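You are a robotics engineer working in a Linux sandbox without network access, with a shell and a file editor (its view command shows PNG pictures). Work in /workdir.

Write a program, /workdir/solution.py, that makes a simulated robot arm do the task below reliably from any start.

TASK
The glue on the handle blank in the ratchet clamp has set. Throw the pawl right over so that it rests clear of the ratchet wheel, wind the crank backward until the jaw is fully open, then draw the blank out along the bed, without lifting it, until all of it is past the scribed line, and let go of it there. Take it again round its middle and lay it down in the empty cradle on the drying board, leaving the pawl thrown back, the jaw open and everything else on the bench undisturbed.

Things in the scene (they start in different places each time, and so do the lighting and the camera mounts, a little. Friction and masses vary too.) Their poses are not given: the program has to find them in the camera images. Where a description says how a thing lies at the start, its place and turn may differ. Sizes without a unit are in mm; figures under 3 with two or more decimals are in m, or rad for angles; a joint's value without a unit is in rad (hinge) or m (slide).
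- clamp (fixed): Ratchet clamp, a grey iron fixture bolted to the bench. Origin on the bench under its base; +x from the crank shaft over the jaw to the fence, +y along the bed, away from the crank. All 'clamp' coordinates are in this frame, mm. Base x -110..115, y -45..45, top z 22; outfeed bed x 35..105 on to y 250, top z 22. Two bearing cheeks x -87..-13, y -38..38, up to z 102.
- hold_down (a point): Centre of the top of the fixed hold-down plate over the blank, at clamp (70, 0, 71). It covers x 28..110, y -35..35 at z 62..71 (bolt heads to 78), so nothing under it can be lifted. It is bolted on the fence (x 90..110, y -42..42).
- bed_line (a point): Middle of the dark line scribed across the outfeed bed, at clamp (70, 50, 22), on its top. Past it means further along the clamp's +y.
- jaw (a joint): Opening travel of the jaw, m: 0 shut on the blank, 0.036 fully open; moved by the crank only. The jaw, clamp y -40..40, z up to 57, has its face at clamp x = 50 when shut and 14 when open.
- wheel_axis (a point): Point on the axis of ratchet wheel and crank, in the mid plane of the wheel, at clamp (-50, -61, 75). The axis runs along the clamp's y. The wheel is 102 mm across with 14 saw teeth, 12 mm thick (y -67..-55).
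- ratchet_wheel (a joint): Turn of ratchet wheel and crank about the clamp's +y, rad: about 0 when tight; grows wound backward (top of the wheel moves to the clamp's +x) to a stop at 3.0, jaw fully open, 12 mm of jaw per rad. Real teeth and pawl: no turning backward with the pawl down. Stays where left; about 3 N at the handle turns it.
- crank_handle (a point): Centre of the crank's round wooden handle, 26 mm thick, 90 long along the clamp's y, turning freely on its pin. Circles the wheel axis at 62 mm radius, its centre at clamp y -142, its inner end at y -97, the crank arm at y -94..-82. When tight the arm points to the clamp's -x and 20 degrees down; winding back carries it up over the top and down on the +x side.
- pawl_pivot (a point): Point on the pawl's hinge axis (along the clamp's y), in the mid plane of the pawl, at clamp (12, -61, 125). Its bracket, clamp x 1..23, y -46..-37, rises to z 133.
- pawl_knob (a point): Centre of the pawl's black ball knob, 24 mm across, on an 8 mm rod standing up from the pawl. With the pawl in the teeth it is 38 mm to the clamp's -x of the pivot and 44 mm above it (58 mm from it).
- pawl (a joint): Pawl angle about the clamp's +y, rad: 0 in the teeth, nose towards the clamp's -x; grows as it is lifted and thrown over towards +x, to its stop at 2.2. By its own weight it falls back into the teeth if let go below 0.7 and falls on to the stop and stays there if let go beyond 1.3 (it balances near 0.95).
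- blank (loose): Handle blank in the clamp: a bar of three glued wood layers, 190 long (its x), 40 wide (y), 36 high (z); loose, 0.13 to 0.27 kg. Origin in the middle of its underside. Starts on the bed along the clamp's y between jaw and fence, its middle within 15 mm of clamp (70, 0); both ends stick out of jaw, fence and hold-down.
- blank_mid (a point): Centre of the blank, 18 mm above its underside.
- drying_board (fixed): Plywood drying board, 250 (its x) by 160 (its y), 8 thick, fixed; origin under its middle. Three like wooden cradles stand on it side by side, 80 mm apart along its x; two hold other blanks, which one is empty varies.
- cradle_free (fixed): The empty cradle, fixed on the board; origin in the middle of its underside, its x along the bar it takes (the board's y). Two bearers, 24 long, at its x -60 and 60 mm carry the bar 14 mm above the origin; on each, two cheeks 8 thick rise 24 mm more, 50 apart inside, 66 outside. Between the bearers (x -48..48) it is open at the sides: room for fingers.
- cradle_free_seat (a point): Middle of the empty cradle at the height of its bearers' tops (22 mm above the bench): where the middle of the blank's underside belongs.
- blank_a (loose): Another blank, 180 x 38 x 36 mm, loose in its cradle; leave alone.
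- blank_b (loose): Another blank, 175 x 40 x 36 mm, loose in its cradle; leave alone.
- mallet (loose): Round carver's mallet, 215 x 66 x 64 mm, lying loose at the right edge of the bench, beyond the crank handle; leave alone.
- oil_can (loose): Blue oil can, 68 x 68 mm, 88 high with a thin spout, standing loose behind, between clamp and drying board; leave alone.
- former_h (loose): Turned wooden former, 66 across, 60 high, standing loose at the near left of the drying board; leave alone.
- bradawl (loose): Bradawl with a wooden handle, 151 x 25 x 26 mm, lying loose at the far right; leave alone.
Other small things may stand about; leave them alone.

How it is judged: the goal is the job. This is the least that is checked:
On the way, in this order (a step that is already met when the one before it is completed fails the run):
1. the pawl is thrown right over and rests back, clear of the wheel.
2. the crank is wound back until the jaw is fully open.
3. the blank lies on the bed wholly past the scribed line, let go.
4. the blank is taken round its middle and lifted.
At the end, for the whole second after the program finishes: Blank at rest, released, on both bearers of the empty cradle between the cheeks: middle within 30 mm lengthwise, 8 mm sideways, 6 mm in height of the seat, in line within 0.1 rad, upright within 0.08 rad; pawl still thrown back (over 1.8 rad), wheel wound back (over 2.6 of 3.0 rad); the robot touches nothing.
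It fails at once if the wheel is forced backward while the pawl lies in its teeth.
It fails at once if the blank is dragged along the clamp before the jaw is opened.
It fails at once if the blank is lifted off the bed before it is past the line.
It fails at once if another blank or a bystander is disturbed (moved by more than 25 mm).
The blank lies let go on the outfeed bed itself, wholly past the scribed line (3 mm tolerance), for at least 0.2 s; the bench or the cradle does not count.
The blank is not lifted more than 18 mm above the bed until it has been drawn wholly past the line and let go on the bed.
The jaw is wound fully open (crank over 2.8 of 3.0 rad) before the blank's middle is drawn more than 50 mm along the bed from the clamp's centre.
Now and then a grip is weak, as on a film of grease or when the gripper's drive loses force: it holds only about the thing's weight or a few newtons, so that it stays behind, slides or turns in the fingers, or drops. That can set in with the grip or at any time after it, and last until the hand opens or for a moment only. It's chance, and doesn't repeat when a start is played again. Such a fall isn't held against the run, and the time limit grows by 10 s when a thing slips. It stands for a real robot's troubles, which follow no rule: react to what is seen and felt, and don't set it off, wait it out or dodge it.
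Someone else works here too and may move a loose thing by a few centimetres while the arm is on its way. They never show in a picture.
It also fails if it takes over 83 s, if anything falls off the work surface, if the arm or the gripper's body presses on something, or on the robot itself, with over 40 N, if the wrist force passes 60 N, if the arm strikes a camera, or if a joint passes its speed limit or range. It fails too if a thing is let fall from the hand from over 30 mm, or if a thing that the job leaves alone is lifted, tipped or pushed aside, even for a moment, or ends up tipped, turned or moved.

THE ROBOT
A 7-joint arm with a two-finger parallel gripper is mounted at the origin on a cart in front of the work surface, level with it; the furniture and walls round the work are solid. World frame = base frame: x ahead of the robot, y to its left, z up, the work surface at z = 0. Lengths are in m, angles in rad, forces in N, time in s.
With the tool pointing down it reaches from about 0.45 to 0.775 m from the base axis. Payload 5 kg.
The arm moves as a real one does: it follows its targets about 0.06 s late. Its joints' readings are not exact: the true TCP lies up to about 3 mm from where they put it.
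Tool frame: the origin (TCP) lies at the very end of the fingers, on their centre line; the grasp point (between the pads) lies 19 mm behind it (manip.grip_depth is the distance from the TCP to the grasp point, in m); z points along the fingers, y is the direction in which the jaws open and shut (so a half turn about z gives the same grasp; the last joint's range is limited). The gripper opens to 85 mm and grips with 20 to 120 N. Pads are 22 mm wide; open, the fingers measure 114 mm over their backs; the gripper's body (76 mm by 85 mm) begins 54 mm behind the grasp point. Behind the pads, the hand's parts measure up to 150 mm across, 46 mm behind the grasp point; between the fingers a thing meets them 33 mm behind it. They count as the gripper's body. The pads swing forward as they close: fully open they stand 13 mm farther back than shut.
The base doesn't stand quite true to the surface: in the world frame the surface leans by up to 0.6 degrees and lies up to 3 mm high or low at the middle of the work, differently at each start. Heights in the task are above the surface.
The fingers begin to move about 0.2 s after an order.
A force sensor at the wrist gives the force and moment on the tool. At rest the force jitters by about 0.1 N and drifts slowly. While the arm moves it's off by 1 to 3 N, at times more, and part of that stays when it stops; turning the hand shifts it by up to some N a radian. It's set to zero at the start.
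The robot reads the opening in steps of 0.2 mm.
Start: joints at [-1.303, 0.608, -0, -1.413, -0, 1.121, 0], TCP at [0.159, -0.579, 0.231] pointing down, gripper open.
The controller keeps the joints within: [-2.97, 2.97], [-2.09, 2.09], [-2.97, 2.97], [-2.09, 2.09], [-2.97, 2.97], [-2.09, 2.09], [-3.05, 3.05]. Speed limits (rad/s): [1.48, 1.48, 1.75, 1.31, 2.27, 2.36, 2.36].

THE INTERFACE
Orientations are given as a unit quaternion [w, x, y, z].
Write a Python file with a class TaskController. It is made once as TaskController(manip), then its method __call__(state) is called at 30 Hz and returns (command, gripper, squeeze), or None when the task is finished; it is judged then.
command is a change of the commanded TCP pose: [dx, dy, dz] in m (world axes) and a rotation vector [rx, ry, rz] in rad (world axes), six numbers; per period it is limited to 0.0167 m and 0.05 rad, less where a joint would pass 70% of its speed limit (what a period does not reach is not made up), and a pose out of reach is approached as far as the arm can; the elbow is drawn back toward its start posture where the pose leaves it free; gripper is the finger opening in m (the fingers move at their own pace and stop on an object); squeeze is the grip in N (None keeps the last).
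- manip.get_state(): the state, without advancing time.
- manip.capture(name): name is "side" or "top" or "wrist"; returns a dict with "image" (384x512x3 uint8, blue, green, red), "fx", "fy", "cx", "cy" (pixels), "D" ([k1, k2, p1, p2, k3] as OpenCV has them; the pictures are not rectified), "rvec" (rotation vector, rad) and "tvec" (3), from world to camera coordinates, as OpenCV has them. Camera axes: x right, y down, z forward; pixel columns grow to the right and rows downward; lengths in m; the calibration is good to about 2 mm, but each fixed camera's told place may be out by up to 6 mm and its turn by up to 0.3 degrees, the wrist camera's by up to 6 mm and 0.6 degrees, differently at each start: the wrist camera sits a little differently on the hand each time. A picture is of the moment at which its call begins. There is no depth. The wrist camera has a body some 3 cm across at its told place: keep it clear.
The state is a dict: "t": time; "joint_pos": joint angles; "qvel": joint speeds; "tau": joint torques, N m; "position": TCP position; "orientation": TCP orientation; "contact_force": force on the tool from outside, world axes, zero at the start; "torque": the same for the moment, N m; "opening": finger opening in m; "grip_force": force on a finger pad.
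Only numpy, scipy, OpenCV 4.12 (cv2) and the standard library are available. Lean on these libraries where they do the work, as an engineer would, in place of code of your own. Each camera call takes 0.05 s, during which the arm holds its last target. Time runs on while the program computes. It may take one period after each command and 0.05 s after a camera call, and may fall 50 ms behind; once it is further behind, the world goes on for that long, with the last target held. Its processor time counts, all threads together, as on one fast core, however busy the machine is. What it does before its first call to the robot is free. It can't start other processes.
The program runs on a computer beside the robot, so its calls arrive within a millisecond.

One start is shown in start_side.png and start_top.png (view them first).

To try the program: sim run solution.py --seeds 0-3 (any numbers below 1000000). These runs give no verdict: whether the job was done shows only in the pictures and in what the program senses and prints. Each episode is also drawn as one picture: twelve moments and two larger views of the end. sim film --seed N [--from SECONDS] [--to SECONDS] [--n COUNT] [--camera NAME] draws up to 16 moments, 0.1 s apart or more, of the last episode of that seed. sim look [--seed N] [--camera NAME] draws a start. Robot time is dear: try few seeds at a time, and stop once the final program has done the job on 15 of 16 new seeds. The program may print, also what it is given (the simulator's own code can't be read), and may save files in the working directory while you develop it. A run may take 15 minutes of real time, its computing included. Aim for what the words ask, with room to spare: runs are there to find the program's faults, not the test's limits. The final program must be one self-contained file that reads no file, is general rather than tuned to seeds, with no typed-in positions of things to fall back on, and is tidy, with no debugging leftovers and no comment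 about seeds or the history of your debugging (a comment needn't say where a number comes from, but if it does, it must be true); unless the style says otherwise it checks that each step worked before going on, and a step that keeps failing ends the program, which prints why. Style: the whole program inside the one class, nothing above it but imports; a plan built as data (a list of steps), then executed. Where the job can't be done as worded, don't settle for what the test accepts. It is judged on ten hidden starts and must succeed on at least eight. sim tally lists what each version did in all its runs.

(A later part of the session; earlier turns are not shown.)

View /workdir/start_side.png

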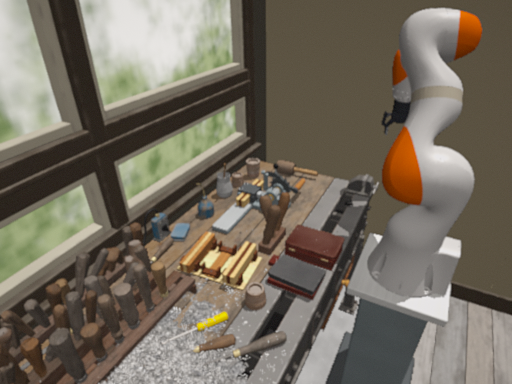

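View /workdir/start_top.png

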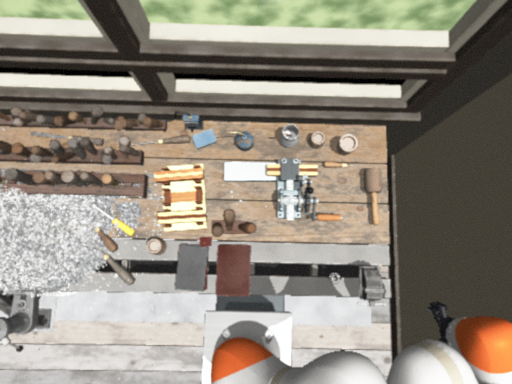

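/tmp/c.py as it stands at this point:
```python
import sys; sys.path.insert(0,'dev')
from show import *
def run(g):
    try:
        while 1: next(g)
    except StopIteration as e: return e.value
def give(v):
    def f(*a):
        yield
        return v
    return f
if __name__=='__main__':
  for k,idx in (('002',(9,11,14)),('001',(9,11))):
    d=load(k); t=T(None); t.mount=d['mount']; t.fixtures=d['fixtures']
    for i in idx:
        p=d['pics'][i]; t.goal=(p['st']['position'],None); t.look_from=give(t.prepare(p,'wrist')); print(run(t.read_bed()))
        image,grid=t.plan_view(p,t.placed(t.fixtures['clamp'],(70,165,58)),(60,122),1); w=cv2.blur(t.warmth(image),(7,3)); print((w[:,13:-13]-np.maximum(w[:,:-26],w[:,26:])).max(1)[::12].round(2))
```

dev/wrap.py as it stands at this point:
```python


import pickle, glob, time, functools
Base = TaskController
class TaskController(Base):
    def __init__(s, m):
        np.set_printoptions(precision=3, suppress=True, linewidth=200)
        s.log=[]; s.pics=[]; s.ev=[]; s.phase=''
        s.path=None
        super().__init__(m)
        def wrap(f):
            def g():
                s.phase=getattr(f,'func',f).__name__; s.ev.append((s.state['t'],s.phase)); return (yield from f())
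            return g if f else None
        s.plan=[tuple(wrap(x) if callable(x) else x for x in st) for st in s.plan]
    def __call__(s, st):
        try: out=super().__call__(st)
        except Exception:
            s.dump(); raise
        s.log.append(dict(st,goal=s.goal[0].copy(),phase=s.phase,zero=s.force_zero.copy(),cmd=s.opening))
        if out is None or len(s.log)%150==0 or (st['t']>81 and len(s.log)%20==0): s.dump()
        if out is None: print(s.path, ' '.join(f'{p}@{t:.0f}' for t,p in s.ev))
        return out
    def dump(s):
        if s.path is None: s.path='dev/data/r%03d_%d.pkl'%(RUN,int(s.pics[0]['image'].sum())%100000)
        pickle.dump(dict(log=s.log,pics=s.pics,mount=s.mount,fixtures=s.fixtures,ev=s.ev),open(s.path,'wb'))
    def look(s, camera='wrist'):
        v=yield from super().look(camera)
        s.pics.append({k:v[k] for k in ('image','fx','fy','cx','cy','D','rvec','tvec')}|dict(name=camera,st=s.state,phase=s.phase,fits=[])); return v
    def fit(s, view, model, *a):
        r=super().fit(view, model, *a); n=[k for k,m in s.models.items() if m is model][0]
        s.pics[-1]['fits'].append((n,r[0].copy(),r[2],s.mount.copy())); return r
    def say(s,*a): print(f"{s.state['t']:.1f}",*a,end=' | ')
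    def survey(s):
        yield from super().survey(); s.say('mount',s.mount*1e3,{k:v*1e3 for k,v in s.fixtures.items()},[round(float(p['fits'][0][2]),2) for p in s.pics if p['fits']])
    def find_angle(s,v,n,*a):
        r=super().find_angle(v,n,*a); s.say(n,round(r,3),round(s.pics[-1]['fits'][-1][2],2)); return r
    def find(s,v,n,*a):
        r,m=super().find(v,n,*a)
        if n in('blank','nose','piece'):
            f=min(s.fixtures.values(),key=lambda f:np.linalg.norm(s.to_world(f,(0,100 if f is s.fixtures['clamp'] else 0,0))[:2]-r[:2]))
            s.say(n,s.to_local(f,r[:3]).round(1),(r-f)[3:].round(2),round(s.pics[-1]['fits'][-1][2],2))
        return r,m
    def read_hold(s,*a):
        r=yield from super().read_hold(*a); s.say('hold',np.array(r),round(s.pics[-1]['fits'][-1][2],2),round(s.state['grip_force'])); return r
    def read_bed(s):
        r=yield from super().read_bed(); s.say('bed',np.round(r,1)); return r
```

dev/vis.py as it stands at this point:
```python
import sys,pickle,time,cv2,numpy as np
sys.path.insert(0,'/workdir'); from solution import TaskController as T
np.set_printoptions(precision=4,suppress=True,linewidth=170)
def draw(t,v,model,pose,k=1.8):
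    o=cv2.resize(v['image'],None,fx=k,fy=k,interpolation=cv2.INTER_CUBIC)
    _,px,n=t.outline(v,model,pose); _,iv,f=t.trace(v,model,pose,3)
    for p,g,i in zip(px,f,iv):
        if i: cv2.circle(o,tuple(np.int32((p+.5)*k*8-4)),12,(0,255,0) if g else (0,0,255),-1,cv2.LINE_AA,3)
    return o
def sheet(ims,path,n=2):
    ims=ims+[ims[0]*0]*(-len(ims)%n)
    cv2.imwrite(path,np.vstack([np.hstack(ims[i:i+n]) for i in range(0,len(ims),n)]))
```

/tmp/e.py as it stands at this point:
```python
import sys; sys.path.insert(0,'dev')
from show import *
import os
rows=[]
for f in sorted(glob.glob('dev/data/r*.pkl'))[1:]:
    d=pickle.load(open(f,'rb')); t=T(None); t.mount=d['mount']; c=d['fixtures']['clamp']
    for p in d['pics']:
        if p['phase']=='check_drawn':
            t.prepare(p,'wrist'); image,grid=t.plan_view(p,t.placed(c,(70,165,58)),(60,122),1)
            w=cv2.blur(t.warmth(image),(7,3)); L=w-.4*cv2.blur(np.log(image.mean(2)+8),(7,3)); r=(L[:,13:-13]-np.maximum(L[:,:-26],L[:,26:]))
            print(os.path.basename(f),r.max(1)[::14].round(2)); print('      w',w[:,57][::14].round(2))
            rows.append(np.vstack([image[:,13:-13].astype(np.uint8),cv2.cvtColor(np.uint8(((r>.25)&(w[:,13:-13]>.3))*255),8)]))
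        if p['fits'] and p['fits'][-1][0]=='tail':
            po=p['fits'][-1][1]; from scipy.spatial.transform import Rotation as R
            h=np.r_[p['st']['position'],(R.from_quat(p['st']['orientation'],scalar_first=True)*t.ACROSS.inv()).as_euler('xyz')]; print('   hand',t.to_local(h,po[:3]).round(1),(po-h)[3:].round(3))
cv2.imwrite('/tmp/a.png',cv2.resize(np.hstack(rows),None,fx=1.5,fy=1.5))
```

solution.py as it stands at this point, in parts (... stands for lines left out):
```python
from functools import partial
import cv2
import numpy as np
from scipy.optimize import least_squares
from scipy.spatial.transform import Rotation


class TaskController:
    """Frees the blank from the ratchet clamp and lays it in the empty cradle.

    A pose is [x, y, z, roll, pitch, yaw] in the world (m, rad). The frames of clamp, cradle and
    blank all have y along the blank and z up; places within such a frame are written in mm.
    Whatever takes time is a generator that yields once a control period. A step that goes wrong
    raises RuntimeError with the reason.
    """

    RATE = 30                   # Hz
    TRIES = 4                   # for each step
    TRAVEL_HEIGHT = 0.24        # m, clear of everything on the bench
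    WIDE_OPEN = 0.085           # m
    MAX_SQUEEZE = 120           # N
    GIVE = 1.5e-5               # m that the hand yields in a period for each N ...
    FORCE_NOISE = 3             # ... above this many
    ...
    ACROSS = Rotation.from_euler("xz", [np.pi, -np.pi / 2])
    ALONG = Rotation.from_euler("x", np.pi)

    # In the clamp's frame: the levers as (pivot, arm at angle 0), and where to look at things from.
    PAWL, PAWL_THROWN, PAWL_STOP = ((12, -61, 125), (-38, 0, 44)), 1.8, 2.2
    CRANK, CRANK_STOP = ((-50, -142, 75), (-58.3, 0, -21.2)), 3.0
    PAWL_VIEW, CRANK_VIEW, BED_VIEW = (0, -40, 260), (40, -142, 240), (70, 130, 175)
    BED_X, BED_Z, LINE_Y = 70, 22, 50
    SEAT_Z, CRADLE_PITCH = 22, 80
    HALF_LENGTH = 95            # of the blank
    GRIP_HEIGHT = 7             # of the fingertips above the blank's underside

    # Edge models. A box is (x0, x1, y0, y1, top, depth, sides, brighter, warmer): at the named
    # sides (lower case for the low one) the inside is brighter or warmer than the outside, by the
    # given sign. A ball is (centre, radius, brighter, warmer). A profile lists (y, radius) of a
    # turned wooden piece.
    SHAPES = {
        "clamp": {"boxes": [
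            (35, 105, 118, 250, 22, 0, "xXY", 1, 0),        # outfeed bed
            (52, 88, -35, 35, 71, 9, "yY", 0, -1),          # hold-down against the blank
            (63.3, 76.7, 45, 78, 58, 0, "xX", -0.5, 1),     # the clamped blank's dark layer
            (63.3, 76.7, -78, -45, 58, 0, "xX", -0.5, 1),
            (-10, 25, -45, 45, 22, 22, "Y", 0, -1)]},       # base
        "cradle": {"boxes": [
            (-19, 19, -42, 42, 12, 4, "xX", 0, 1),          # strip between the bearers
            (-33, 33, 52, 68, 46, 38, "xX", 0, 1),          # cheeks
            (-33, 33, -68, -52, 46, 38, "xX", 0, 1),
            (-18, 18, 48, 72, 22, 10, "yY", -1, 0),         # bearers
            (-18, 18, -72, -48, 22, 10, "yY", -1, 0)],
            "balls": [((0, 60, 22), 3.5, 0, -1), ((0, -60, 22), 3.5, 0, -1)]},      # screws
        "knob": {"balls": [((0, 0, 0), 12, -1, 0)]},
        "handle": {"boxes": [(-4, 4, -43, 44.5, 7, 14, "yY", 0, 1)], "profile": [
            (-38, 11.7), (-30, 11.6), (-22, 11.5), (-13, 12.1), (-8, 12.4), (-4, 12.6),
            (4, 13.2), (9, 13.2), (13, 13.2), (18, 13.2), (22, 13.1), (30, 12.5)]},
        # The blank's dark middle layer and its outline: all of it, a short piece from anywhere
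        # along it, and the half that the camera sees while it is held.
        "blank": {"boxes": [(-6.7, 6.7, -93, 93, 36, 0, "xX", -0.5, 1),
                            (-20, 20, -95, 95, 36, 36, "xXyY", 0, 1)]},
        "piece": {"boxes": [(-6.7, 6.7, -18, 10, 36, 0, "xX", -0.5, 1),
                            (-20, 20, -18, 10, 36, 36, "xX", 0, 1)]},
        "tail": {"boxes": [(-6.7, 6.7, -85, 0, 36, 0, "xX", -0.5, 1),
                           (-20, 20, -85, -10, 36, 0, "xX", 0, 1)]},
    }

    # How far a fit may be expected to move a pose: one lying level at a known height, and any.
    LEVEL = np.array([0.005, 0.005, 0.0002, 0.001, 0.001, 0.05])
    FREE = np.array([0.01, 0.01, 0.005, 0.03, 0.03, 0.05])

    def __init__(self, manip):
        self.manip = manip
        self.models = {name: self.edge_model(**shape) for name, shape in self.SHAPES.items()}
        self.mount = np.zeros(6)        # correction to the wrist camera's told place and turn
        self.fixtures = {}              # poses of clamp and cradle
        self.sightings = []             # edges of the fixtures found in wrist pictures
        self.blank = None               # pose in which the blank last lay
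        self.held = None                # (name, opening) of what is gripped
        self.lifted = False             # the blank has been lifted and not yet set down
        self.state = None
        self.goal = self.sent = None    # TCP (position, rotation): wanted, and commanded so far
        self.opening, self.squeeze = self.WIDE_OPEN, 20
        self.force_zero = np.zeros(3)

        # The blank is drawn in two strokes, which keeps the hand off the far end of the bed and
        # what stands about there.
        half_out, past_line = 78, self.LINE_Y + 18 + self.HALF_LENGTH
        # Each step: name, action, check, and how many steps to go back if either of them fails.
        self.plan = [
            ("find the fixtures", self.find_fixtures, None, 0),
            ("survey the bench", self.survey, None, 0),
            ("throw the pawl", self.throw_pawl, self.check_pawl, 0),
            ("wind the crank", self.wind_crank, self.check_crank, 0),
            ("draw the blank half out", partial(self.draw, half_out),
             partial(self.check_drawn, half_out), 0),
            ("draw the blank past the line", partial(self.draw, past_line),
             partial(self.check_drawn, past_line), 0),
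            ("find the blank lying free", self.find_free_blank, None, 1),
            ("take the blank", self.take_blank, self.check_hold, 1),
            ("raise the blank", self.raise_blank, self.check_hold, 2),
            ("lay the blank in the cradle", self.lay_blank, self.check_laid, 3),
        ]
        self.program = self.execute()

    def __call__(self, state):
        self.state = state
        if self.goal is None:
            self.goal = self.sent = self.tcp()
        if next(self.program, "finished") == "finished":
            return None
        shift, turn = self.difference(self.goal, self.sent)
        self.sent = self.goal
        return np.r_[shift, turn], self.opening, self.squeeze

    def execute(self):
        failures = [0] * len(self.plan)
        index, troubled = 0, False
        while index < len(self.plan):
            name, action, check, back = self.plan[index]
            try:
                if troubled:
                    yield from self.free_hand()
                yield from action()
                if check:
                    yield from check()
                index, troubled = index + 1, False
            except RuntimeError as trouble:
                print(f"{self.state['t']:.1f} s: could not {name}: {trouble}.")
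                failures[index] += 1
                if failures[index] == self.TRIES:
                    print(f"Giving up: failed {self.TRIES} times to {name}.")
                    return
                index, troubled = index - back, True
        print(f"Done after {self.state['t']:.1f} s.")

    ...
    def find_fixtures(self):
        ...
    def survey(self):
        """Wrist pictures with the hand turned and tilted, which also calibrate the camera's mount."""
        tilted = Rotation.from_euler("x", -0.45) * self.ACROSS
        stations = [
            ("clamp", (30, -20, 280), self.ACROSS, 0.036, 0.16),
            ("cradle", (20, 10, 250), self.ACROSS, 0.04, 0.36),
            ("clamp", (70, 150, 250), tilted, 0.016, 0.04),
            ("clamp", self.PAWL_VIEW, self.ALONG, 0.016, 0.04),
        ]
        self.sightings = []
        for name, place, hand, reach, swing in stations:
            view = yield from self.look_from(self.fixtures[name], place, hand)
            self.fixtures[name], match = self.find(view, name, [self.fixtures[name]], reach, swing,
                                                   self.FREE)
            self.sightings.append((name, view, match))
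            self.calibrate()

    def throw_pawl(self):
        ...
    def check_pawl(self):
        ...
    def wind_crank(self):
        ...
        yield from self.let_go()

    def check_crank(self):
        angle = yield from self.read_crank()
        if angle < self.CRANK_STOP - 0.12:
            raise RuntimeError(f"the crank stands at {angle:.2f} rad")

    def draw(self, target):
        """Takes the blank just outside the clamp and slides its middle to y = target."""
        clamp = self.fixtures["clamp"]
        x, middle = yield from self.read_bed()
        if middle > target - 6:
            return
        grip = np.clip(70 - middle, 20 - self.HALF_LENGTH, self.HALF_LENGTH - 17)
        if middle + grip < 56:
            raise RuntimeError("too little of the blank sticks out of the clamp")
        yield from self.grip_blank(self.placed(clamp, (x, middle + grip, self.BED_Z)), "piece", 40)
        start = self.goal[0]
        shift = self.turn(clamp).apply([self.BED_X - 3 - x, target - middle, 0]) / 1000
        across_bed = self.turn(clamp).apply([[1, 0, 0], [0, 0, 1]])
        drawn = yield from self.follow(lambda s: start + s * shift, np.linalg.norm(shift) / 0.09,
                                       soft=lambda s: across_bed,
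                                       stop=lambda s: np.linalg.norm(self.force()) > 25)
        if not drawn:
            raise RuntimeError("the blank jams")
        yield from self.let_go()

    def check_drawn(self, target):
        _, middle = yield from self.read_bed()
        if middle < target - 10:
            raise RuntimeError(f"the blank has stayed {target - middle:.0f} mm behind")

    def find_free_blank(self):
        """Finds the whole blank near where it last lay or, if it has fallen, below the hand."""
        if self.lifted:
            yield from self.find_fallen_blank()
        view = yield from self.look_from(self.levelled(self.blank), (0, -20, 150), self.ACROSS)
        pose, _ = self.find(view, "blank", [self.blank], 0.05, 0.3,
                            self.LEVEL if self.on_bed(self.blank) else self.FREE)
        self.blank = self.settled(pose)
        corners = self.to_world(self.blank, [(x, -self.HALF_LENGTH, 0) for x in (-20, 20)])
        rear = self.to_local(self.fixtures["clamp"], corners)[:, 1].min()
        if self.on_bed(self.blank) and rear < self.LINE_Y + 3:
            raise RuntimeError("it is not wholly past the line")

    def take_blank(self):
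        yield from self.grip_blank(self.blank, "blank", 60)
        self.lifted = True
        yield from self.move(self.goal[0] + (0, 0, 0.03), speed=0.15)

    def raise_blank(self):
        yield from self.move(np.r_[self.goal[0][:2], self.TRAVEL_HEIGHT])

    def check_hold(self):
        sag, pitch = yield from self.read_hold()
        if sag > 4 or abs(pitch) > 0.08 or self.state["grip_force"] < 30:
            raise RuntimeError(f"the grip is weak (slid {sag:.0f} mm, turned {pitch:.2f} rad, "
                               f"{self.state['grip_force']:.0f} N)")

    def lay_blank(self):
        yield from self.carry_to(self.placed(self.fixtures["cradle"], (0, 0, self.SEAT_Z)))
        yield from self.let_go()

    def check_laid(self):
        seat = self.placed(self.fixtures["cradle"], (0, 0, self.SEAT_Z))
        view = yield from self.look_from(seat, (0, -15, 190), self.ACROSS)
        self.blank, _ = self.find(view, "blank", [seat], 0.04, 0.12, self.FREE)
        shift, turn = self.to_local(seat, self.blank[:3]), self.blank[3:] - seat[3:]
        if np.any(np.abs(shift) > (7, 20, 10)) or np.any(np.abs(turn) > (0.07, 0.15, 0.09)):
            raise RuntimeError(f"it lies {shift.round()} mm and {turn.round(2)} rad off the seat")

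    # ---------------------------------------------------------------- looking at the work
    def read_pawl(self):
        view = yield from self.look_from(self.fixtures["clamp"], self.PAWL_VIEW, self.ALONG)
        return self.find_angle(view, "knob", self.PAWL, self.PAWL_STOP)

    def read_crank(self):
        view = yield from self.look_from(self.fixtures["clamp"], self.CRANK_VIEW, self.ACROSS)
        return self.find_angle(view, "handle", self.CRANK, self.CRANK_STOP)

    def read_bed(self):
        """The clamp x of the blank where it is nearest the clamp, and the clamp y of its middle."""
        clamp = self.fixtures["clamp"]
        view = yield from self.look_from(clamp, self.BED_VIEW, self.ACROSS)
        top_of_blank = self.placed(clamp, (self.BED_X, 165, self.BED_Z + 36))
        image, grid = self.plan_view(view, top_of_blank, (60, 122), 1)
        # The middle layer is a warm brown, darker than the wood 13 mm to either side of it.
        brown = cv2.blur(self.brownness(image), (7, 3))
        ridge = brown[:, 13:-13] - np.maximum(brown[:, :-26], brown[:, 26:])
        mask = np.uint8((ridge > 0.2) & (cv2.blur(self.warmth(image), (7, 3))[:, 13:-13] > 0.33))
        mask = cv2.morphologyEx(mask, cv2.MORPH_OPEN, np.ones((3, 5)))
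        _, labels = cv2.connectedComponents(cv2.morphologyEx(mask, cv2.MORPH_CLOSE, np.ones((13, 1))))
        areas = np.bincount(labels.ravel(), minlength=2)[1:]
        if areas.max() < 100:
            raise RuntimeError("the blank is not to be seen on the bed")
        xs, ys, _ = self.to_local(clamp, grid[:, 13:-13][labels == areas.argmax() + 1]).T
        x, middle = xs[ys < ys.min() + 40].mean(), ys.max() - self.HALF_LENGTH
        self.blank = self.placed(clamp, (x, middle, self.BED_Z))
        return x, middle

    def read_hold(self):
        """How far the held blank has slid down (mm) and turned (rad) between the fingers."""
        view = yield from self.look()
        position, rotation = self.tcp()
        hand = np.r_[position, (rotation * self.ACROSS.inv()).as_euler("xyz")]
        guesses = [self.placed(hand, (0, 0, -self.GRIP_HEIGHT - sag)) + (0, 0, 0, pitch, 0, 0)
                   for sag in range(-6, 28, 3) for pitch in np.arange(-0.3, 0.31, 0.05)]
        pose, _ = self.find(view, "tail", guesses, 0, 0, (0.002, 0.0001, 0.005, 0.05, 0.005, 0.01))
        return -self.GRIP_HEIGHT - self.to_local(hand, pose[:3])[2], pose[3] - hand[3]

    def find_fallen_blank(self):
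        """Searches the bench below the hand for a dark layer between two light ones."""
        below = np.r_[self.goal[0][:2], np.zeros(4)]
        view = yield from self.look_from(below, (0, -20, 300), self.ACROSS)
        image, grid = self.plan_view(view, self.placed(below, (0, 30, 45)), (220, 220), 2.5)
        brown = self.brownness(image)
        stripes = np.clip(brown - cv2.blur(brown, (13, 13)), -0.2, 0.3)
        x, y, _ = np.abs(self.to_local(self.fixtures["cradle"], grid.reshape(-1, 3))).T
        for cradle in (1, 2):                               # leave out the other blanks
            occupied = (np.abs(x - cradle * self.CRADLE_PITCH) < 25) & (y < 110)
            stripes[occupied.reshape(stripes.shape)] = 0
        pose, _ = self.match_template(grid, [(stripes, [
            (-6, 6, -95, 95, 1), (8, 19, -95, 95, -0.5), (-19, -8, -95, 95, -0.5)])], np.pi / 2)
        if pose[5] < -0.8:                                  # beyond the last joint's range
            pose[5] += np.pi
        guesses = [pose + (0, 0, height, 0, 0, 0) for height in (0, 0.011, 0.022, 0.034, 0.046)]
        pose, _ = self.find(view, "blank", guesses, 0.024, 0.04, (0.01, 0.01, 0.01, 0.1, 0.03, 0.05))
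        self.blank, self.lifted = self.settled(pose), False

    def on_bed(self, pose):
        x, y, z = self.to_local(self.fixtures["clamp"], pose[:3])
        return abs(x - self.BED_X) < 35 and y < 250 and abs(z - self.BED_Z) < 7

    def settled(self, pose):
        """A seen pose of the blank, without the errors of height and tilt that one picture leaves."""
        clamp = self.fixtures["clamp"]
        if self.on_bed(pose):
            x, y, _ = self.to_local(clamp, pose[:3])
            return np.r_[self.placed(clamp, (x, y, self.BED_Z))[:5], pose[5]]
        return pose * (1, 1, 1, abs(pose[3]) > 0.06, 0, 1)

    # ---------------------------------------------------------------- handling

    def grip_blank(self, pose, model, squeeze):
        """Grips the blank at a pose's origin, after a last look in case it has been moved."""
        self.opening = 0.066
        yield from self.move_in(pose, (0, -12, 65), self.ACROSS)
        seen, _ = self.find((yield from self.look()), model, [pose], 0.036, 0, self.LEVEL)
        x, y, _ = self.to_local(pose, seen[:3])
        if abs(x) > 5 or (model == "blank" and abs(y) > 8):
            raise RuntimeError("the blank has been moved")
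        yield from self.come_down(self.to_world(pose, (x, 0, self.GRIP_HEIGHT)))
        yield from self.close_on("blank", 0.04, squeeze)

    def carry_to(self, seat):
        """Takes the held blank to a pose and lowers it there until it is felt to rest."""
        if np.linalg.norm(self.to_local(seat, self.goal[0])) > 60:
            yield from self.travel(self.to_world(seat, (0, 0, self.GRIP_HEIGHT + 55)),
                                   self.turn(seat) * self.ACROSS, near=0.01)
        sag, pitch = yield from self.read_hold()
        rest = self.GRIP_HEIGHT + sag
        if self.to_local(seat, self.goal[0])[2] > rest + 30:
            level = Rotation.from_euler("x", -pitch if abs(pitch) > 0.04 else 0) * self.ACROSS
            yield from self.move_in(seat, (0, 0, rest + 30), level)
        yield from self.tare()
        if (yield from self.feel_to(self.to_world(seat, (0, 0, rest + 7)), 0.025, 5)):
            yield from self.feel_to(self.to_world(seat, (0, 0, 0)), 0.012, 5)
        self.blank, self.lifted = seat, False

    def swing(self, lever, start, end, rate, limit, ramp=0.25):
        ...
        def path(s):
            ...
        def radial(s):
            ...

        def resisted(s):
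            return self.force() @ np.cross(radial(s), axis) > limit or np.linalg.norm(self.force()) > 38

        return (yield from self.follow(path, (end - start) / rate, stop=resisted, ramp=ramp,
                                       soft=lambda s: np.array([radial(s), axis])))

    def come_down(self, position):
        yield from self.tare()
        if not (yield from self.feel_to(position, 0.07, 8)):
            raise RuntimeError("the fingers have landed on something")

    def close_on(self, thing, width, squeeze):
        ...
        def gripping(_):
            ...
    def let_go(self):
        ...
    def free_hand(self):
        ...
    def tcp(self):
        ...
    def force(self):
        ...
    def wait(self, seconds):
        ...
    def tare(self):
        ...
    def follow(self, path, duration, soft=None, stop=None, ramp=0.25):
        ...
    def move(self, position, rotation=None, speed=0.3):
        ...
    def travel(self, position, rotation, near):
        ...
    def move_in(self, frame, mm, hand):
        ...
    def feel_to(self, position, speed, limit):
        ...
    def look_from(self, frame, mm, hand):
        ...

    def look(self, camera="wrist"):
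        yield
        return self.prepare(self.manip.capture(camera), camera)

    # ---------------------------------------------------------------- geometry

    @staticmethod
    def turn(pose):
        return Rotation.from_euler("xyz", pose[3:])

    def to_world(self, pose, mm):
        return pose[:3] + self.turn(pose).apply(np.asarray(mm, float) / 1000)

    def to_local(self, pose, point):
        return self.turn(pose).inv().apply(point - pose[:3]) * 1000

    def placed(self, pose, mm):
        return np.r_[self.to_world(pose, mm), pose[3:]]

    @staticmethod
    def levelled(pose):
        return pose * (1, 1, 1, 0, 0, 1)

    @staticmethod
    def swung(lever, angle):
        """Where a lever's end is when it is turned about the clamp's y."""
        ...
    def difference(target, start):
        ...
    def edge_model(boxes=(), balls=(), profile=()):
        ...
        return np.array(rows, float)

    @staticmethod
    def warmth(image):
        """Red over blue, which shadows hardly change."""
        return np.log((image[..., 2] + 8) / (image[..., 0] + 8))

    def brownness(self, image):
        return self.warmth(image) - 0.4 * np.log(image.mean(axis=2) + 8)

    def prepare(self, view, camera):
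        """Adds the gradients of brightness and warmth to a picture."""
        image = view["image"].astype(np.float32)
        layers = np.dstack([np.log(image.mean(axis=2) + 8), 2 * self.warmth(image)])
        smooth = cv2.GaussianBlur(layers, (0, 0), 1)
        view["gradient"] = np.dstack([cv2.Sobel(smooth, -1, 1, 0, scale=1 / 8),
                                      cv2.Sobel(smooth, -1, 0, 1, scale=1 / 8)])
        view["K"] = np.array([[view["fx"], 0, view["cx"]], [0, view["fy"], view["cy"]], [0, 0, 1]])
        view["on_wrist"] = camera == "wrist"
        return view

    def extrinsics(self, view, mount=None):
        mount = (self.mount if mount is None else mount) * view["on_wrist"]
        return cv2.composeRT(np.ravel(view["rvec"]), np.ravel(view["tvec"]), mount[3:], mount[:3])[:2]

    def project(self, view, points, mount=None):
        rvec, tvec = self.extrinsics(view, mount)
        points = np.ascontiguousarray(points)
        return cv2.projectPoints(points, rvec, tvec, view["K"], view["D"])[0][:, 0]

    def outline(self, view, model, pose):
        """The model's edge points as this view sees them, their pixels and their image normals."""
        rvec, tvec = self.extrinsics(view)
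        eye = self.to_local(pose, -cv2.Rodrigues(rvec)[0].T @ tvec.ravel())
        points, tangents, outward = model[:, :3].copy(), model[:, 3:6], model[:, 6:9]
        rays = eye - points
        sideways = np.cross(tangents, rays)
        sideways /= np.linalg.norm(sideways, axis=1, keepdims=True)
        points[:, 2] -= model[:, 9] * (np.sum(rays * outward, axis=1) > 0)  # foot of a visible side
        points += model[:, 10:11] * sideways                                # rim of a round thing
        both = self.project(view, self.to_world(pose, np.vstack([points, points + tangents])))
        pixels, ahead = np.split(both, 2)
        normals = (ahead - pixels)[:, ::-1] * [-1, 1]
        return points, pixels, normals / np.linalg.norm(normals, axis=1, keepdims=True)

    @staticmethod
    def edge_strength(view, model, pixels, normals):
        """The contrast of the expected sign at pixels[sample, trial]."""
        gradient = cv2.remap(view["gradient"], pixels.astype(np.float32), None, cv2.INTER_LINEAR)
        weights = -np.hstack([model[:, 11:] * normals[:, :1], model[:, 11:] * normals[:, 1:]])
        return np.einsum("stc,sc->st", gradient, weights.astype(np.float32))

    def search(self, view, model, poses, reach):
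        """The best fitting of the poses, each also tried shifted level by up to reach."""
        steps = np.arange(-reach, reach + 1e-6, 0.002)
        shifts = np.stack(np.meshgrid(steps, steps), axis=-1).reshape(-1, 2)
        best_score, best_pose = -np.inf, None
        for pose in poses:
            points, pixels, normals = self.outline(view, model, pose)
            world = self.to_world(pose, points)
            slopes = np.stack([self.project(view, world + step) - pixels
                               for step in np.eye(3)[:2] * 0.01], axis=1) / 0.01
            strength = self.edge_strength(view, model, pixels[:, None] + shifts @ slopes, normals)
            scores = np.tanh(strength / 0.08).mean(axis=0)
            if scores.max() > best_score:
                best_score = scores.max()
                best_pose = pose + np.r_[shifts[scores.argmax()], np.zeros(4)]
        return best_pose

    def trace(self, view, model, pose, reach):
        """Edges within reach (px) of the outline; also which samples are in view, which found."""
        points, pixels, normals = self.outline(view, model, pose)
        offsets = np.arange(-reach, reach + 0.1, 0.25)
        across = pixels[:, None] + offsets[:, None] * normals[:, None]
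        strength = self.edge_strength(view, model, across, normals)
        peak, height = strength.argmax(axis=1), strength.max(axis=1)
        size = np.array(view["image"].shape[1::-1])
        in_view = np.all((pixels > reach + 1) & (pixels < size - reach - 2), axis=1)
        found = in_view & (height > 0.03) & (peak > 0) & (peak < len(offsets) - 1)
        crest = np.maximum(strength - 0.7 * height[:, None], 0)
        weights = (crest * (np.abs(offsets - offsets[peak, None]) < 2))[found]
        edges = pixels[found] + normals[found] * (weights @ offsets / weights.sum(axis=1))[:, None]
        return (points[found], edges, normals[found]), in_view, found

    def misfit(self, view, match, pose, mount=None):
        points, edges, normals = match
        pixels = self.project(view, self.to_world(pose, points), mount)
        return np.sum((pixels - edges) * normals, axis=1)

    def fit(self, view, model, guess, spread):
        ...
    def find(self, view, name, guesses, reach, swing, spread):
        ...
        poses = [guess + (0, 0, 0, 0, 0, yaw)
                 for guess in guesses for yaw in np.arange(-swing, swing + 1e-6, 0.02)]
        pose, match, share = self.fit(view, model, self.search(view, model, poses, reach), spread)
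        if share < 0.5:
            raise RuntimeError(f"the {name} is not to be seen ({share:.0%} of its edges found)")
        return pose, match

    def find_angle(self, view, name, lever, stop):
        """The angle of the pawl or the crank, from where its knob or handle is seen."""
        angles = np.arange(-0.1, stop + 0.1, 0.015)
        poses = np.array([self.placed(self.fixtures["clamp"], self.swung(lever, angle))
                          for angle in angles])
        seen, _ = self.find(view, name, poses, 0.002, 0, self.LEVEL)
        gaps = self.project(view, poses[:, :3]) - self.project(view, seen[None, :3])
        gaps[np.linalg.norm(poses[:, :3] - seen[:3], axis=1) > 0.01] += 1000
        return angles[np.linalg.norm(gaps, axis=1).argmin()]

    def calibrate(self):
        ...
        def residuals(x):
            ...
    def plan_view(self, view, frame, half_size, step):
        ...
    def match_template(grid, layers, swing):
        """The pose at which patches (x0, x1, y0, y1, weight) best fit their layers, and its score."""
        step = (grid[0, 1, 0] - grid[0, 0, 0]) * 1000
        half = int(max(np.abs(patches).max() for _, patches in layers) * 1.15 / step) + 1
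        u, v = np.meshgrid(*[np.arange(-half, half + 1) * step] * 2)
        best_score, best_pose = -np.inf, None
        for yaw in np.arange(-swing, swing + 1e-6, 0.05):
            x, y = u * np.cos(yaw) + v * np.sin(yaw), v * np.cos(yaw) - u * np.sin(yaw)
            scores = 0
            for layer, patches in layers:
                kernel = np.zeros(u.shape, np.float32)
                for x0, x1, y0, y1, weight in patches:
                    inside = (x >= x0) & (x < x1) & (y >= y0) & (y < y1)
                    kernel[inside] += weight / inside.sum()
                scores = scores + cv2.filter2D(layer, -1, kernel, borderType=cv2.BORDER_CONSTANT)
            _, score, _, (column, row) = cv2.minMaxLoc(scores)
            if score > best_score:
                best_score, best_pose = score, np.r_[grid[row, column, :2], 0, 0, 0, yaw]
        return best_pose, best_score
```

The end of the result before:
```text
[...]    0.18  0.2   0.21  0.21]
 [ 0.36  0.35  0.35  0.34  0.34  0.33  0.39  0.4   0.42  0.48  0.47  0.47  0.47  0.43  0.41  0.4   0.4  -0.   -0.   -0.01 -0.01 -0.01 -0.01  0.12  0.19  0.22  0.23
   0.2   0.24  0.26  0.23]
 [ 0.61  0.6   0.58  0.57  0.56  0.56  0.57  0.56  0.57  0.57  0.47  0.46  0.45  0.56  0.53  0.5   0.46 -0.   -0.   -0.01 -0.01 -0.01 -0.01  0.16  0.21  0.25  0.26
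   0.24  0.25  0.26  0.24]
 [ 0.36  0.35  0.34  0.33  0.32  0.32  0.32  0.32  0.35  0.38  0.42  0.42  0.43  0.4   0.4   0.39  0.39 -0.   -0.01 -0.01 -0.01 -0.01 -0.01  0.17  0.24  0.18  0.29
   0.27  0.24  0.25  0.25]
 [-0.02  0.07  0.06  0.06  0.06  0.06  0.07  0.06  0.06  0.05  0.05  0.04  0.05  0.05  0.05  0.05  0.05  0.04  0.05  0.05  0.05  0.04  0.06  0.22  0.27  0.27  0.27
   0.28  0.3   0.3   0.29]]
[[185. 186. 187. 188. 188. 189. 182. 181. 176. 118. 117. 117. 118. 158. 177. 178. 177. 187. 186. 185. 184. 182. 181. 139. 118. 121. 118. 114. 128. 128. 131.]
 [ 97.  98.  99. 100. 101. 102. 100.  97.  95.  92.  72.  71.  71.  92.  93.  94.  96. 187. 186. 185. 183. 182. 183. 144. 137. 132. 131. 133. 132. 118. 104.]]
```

```bash
cd /workdir; python3 - <<'E'
s=open('solution.py').read()
def rep(a,b,n=1):
    global s
    assert s.count(a)==n,(a,s.count(a))
    s=s.replace(a,b)
def between(a,b,new):
    global s
    i=s.index(a); j=s.index(b,i); s=s[:i]+new+s[j:]
between('            ("find the blank lying free"','        ]\n        self.program','''            ("find the blank", self.find_blank, None, 0),
            ("get the blank past the line", None, self.check_past_line, 2),
            ("take the blank", self.take_blank, self.check_hold, 2),
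            ("raise the blank", self.raise_blank, self.check_hold, 3),
            ("lay the blank in the cradle", self.lay_blank, self.check_laid, 4),
''')
between('    def draw(self','    def raise_blank','''    def draw(self, target):
        """Takes the blank just outside the clamp and slides its middle to y = target."""
        clamp = self.fixtures["clamp"]
        middle = yield from self.read_bed()
        if middle > target - 6:
            return
        grip = np.clip(70, middle - self.HALF_LENGTH + 20, middle + self.HALF_LENGTH - 17)
        if grip < 56:
            raise RuntimeError("too little of the blank sticks out of the clamp")
        pose = self.placed(clamp, (self.BED_X, grip, self.BED_Z))
        x, _, _ = yield from self.hover(pose, "piece")
        if abs(x) > 5:
            yield from self.move(self.goal[0] + self.turn(clamp).apply([x / 1000, 0, 0]))
        yield from self.come_down(self.to_world(pose, (x, 0, self.GRIP_HEIGHT)))
        yield from self.close_on("blank", 0.04, 40)
        start = self.goal[0]
        shift = self.turn(clamp).apply([-3 - x, target - middle, 0]) / 1000     # just off the fence
        across_bed = self.turn(clamp).apply([[1, 0, 0], [0, 0, 1]])
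        drawn = yield from self.follow(lambda s: start + s * shift, np.linalg.norm(shift) / 0.09,
                                       soft=lambda s: across_bed,
                                       stop=lambda s: np.linalg.norm(self.force()) > 25)
        if not drawn:
            raise RuntimeError("the blank jams")
        yield from self.let_go()

    def check_drawn(self, target):
        middle = yield from self.read_bed()
        if middle < target - 10:
            raise RuntimeError(f"the blank has stayed {target - middle:.0f} mm behind")
        self.blank = self.placed(self.fixtures["clamp"], (self.BED_X, middle, self.BED_Z))

    def find_blank(self):
        """One picture does for a blank left on the bed; anywhere else its height is not known."""
        known, self.blank = self.blank, None
        if known is not None and self.on_bed(known) and not self.lifted:
            view = yield from self.look_from(known, (0, -20, 150), self.ACROSS)
            self.blank, _ = self.find([view], "blank", [known], 0.05, 0.3, self.LEVEL)
        else:
            self.lifted = False
            self.blank = yield from self.find_stray_blank()

    def check_past_line(self):
        yield
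        corners = self.to_world(self.blank, [(x, -self.HALF_LENGTH, 0) for x in (-20, 20)])
        rear = self.to_local(self.fixtures["clamp"], corners)[:, 1].min()
        if self.on_bed(self.blank) and rear < self.LINE_Y + 3:
            raise RuntimeError(f"its end is at y = {rear:.0f} mm")

    def take_blank(self):
        x, y, _ = yield from self.hover(self.blank, "blank")
        if abs(x) > 7 or abs(y) > 10:
            raise RuntimeError("the blank has been moved")
        yield from self.come_down(self.to_world(self.blank, (x, 0, self.GRIP_HEIGHT)),
                                  0.07 if self.on_bed(self.blank) else 0.02)
        yield from self.close_on("blank", 0.04, 60)
        self.first_hold = yield from self.read_hold()
        self.lifted = True
        yield from self.move(self.goal[0] + (0, 0, 0.03), speed=0.15)

''')
rep('''        sag, pitch = yield from self.read_hold()
        if sag > 4 or abs(pitch) > 0.08 or''','''        sag, pitch = (yield from self.read_hold()) - self.first_hold
        if sag > 4 or abs(pitch) > 0.1 or''')
rep("        self.lifted = False             #","        self.first_hold = None          # how the blank sat in the fingers before it was lifted\n        self.lifted = False             #")
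rep('''        self.blank, _ = self.find(view, "blank", [seat], 0.04, 0.12, self.FREE)
        shift, turn = self.to_local(seat, self.blank[:3]), self.blank[3:] - seat[3:]''','''        pose, _ = self.find([view], "blank", [seat], 0.04, 0.12, self.FREE)
        shift, turn = self.to_local(seat, pose[:3]), pose[3:] - seat[3:]''')
between('    def read_bed','    # ---------------------------------------------------------------- handling','''    def read_bed(self):
        """The clamp y of the blank's middle, from how much of the grey bed its wood hides."""
        clamp = self.fixtures["clamp"]
        view = yield from self.look_from(clamp, self.BED_VIEW, self.ACROSS)
        bed = self.placed(clamp, (self.BED_X, 145, self.BED_Z))
        image, grid = self.plan_view(view, bed, (32, 101), 1)
        warmth = self.warmth(image)
        hidden = np.mean(warmth > np.percentile(warmth, 10) + 0.2, axis=1) > 0.3
        ys = self.to_local(clamp, grid[:, 0])[hidden, 1]
        if len(ys) < 15:
            raise RuntimeError("the blank is not to be seen on the bed")
        if hidden[-1]:                                      # the front end is beyond the bed's
            return ys[0] + self.HALF_LENGTH
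        _, eye_y, eye_z = self.to_local(clamp, self.eye(view))
        front = ys[-1] - (ys[-1] - eye_y) * self.HEIGHT / (eye_z - self.BED_Z)
        return front - self.HALF_LENGTH

    def read_hold(self):
        """How far the held blank has slid down (mm) and turned (rad) between the fingers."""
        view = yield from self.look()
        position, rotation = self.tcp()
        hand = np.r_[position, (rotation * self.ACROSS.inv()).as_euler("yxz")[[1, 0, 2]]]
        guesses = [self.placed(hand, (0, 0, -self.GRIP_HEIGHT - sag)) + (0, 0, 0, pitch, 0, 0)
                   for sag in range(-9, 28, 3) for pitch in np.arange(-0.3, 0.31, 0.05)]
        pose, _ = self.find([view], "tail", guesses, 0, 0, (0.001, 0.001, 0.005, 0.05, 0.005, 0.01))
        return np.array([-self.GRIP_HEIGHT - self.to_local(hand, pose[:3])[2], pose[3] - hand[3]])

    def find_stray_blank(self):
        """The pose of a blank that has fallen below the hand, from two pictures side by side."""
        below = np.r_[self.goal[0][:2], np.zeros(4)]
        stripe = self.spot_stripe((yield from self.look_from(below, (0, -40, 300), self.ACROSS)), below)
        station, views, matches = stripe * (1, 1, 0, 0, 0, 1), [], []
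        for side in (-70, 30):
            views.append((yield from self.look_from(station, (side, 0, 270), self.ACROSS)))
            stripe = self.spot_stripe(views[-1], station, 0.2)
            guesses = [stripe + (0, 0, 0, 0, roll, 0) for roll in (-0.9, -0.6, 0, 0.6, 0.9)]
            matches += self.find(views[-1:], "stripe", guesses, 0.008, 0.06, self.LOOSE)[1]
        stripe = self.solve(views, matches, stripe, stripe, 10 * self.LOOSE)
        guesses = [self.placed(np.r_[stripe[:4], roll, stripe[5]], (0, along, -self.HEIGHT))
                   for roll in np.arange(-0.9, 0.91, 0.1) for along in range(-39, 40, 3)]
        pose, _ = self.find(views, "blank", guesses, 0, 0, self.LOOSE)
        if not -0.008 < pose[2] < 0.1 or np.abs(pose[3:5]).max() > 0.8:
            raise RuntimeError("it lies in a way in which it cannot be taken")
        if self.on_bed(pose):
            x, y, _ = self.to_local(self.fixtures["clamp"], pose[:3])
            pose[:5] = self.placed(self.fixtures["clamp"], (x, y, self.BED_Z))[:5]
        return pose

    def spot_stripe(self, view, frame, swing=np.pi / 2):
        """The rough pose of the blank's dark layer, within swing (rad) of the frame's direction."""
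        image, grid = self.plan_view(view, self.placed(frame, (0, 0, 60)), (200, 240), 2.5)
        warmth = self.warmth(image)
        brown = warmth - 0.4 * np.log(image.mean(axis=2) + 8)
        wooden = cv2.erode(np.uint8(cv2.blur(warmth, (2, 2)) > 0.15), np.ones((3, 3)))
        stripes = wooden * np.clip(brown - cv2.blur(brown, (13, 13)), -0.2, 0.25)
        x, y, _ = np.abs(self.to_local(self.fixtures["cradle"], grid.reshape(-1, 3))).T
        for cradle in (1, 2):                               # leave out the other blanks
            occupied = (np.abs(x - cradle * self.CRADLE_PITCH) < 14) & (y < 100)
            stripes[occupied.reshape(stripes.shape)] = 0
        pose, _ = self.match_template(grid, [(stripes, [
            (-5, 5, -95, 95, 1), (8, 16, -95, 95, -0.5), (-16, -8, -95, 95, -0.5)])], swing)
        pose[2], pose[5] = 0.06, pose[5] + frame[5]
        if swing > 1 and pose[5] < -0.8:                    # beyond the last joint's range
            pose[5] += np.pi
        return pose

    def on_bed(self, pose):
        x, y, z = self.to_local(self.fixtures["clamp"], pose[:3])
        return (abs(x - self.BED_X) < 35 and y < 250 and abs(z - self.BED_Z) < 5
                and np.abs(pose[3:5]).max() < 0.15)

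''')
between('    def grip_blank','    def carry_to','''    def hover(self, pose, model):
        """Holds the fingers ready over a pose; a last look gives the blank's offset from it."""
        self.opening = 0.066
        yield from self.move_in(pose, (0, -12, 65), self.ACROSS)
        seen, _ = self.find([(yield from self.look())], model, [pose], 0.036, 0, self.LEVEL)
        return self.to_local(pose, seen[:3])

''')
rep('''    def come_down(self, position):''','''    def come_down(self, position, speed=0.07):''')
rep("self.feel_to(position, 0.07, 8)","self.feel_to(position, speed, 8)")
rep('''        return Rotation.from_euler("xyz", pose[3:])''','''        return Rotation.from_euler("yxz", pose[[4, 3, 5]])''')
rep('A pose is [x, y, z, roll, pitch, yaw] in the world (m, rad).','A pose is [x, y, z, pitch, roll, yaw] in the world (m, rad).')
between('    @staticmethod\n    def levelled','    @staticmethod\n    def swung','')
between('    def brownness','    def prepare','')
rep('''        rvec, tvec = self.extrinsics(view)
        eye = self.to_local(pose, -cv2.Rodrigues(rvec)[0].T @ tvec.ravel())
''','')
rep("        rays = eye - points\n","        rays = self.to_local(pose, self.eye(view)) - points\n")
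rep('''    def project(self''','''    def eye(self, view):
        rvec, tvec = self.extrinsics(view)
        return -cv2.Rodrigues(rvec)[0].T @ tvec.ravel()

    def project(self''')
between('    def search(','    def trace(','''    def search(self, views, model, poses, reach):
        """The best fitting of the poses, each also tried shifted level by up to reach."""
        steps = np.arange(-reach, reach + 1e-6, 0.002)
        shifts = np.stack(np.meshgrid(steps, steps), axis=-1).reshape(-1, 2)
        best_score, best_pose = -np.inf, None
        for pose in poses:
            scores = 0
            for view in views:
                points, pixels, normals = self.outline(view, model, pose)
                trials = pixels[:, None]
                if reach:
                    world = self.to_world(pose, points)
                    slopes = [self.project(view, world + step) - pixels for step in np.eye(3)[:2] / 100]
                    trials = trials + 100 * shifts @ np.stack(slopes, axis=1)
                scores += np.tanh(self.edge_strength(view, model, trials, normals) / 0.08).mean(axis=0)
            if scores.max() > best_score:
                best_score = scores.max()
                best_pose = pose + np.r_[shifts[scores.argmax()], np.zeros(4)]
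        return best_pose

''')
rep('''also which samples are in view, which found."""''','''also how many samples are in view."""''')
rep("normals[found]), in_view, found","normals[found]), in_view.sum()")
rep("        pixels = self.project(view, self.to_world(pose, points), mount)\n","        if not len(points):\n            return np.zeros(0)\n        pixels = self.project(view, self.to_world(pose, points), mount)\n")
between('    def fit(','    def find_angle','''    def solve(self, views, matches, start, guess, spread):
        """The pose that best explains the edges, drawn weakly towards the guess."""
        def residuals(x):
            return np.concatenate([x] + [self.misfit(view, match, guess + x * spread)
                                         for view, match in zip(views, matches)])

        result = least_squares(residuals, (start - guess) / spread, loss="soft_l1", ftol=1e-3, max_nfev=30)
        return guess + result.x * spread

    def fit(self, views, model, guess, spread):
        """Refines a pose on the edges; also gives the edges that agree and their share."""
        pose = guess
        for reach in (6, 4, 3):
            matches, counts = zip(*[self.trace(view, model, pose, reach) for view in views])
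            pose = self.solve(views, matches, pose, guess, spread)
        agreeing = [np.abs(self.misfit(view, match, pose)) < 1.5 for view, match in zip(views, matches)]
        matches = [tuple(part[keep] for part in match) for match, keep in zip(matches, agreeing)]
        return pose, matches, sum(keep.sum() for keep in agreeing) / max(sum(counts), len(model) / 4)

    def find(self, views, name, guesses, reach, swing, spread):
        """A thing's pose, within reach (m) and swing (rad) of one of the guesses, and its edges."""
        model = self.models[name]
        poses = [guess + (0, 0, 0, 0, 0, yaw)
                 for guess in guesses for yaw in np.arange(-swing, swing + 1e-6, 0.02)]
        rough = self.search(views, model, poses, reach)
        pose, matches, share = self.fit(views, model, rough, spread)
        if share < 0.5 or np.linalg.norm(pose[:3] - rough[:3]) > 0.04:
            raise RuntimeError(f"the {name} is not to be seen ({share:.0%} of its edges found)")
        return pose, matches

''')
rep("self.find(view, name, poses, 0.002","self.find([view], name, poses, 0.002")
rep('''            self.fixtures[name], match = self.find(view, name, [self.fixtures[name]], reach, swing,
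                                                   self.FREE)
            self.sightings.append((name, view, match))''','''            self.fixtures[name], matches = self.find([view], name, [self.fixtures[name]],
                                                     reach, swing, self.FREE)
            self.sightings.append((name, view, matches[0]))''')
rep("step = (grid[0, 1, 0] - grid[0, 0, 0]) * 1000","step = np.linalg.norm(grid[0, 1] - grid[0, 0]) * 1000")
rep('''best fit their layers, and its score."""''','''best fit their layers, and its score.

        The yaw is counted from the grid's own x.
        """''')
rep("    HALF_LENGTH = 95            # of the blank","    HALF_LENGTH, HEIGHT = 95, 36    # of the blank")
rep("    GRIP_HEIGHT = 7             #","    GRIP_HEIGHT = 7                 #")
rep('''(-20, 20, -85, -10, 36, 0, "xX", 0, 1)]},
''','''(-20, 20, -85, -10, 36, 0, "xX", 0, 1)]},
        # The top of the dark layer alone, about its own middle.
        "stripe": {"boxes": [(-6.7, 6.7, -65, 65, 0, 0, "xX", -0.5, 1)]},
''')
between('    # How far a fit','    def __init__','''    # How far a fit may be expected to move a pose: of a thing at a known height and tilt, of one
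    # that is about level, and of one that may lie anyhow.
    LEVEL = np.array([0.005, 0.005, 0.0002, 0.001, 0.001, 0.05])
    FREE = np.array([0.01, 0.01, 0.005, 0.03, 0.03, 0.05])
    LOOSE = np.array([0.005, 0.005, 0.005, 0.05, 0.1, 0.05])

''')
rep('''                yield from action()
                if check:
                    yield from check()
''','''                for part in filter(None, (action, check)):
                    yield from part()
''')
open('solution.py','w').write(s)
s=open('dev/wrap.py').read()
s=s.replace("('blank','nose','piece')","('blank','stripe','piece')").replace("np.round(r,1)); return r","round(r)); return r")
open('dev/wrap.py','w').write(s)
s=open('dev/vis.py').read()
s=s.replace("_,iv,f=t.trace(v,model,pose,3)","ma,_=t.trace(v,model,pose,3); f=[(np.abs(ma[0]-q).sum(1)<1e-9).any() for q in _p]; iv=f and [True]*len(f)").replace("_,px,n=","_p,px,n=")
open('dev/vis.py','w').write(s)
E
cat > /tmp/g.py <<'E'
import sys; sys.path[:0]=['dev','/tmp']
from c import *
for f in sorted(glob.glob('dev/data/r*.pkl'))[2:]:
    d=pickle.load(open(f,'rb')); t=T(None); t.mount=d['mount']; t.fixtures=d['fixtures']; o=[]
    for p in d['pics']:
        if p['phase'] in('draw','check_drawn') and not p['fits'] or p['fits'] and p['fits'][0][0]=='nose':
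            t.look_from=give(t.prepare(p,'wrist'))
            try: o.append(round(run(t.read_bed())))
            except RuntimeError as e: o.append('x')
    print(f,o)
ims=[]
for k,tt in (('007',57.1),('007',60.3),('008',64.8)):
    d=load(k); t=T(None); t.mount=d['mount']; t.fixtures=d['fixtures']; p=min(d['pics'],key=lambda p:abs(p['st']['t']-tt)); t.prepare(p,'wrist')
    t0=time.time(); s=t.spot_stripe(p,np.r_[p['st']['position'][:2]+[0,.04],0,0,0,0]); 
    po,ma=t.find([p],'stripe',[s+(0,0,0,0,r,0) for r in (-.9,-.6,0,.6,.9)],.008,.06,t.LOOSE); print(s,po,len(ma[0][0]),time.time()-t0); ims.append(draw(t,p,t.models['stripe'],po,1.2))
sheet(ims,'/tmp/a.png',3)
E
python3 /tmp/g.py
```

View /tmp/a.png

```text
dev/data/r002_28064.pkl [7, 77, 77, 164]
dev/data/r003_51790.pkl [-2, 79, 79, 166]
dev/data/r003_57722.pkl [-4, 78, 78, 166]
dev/data/r003_76469.pkl [11, 79, 79, 165]
dev/data/r003_87866.pkl [3, 78, 78, 165]
dev/data/r007_69220.pkl [-4, 78, 78, 164, 'x', 'x', 'x', 'x']
dev/data/r008_17913.pkl [12, 80, 80, 139, 139, 165, 'x', 'x', 'x', 'x']
[ 0.6281  0.0995  0.06    0.      0.     -0.1708] [ 0.6281  0.1015  0.0602  0.0052  0.8373 -0.1774] 74 0.16356635093688965
[ 0.6247  0.0918  0.06    0.      0.     -0.1208] [ 0.6245  0.0878  0.0598  0.0064 -0.6359 -0.114 ] 74 0.15202856063842773
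[0.5453 0.2337 0.06   0.     0.     2.2708] [ 0.548   0.2351  0.0648  0.0315 -0.0781  2.2846] 74 0.15985345840454102
```

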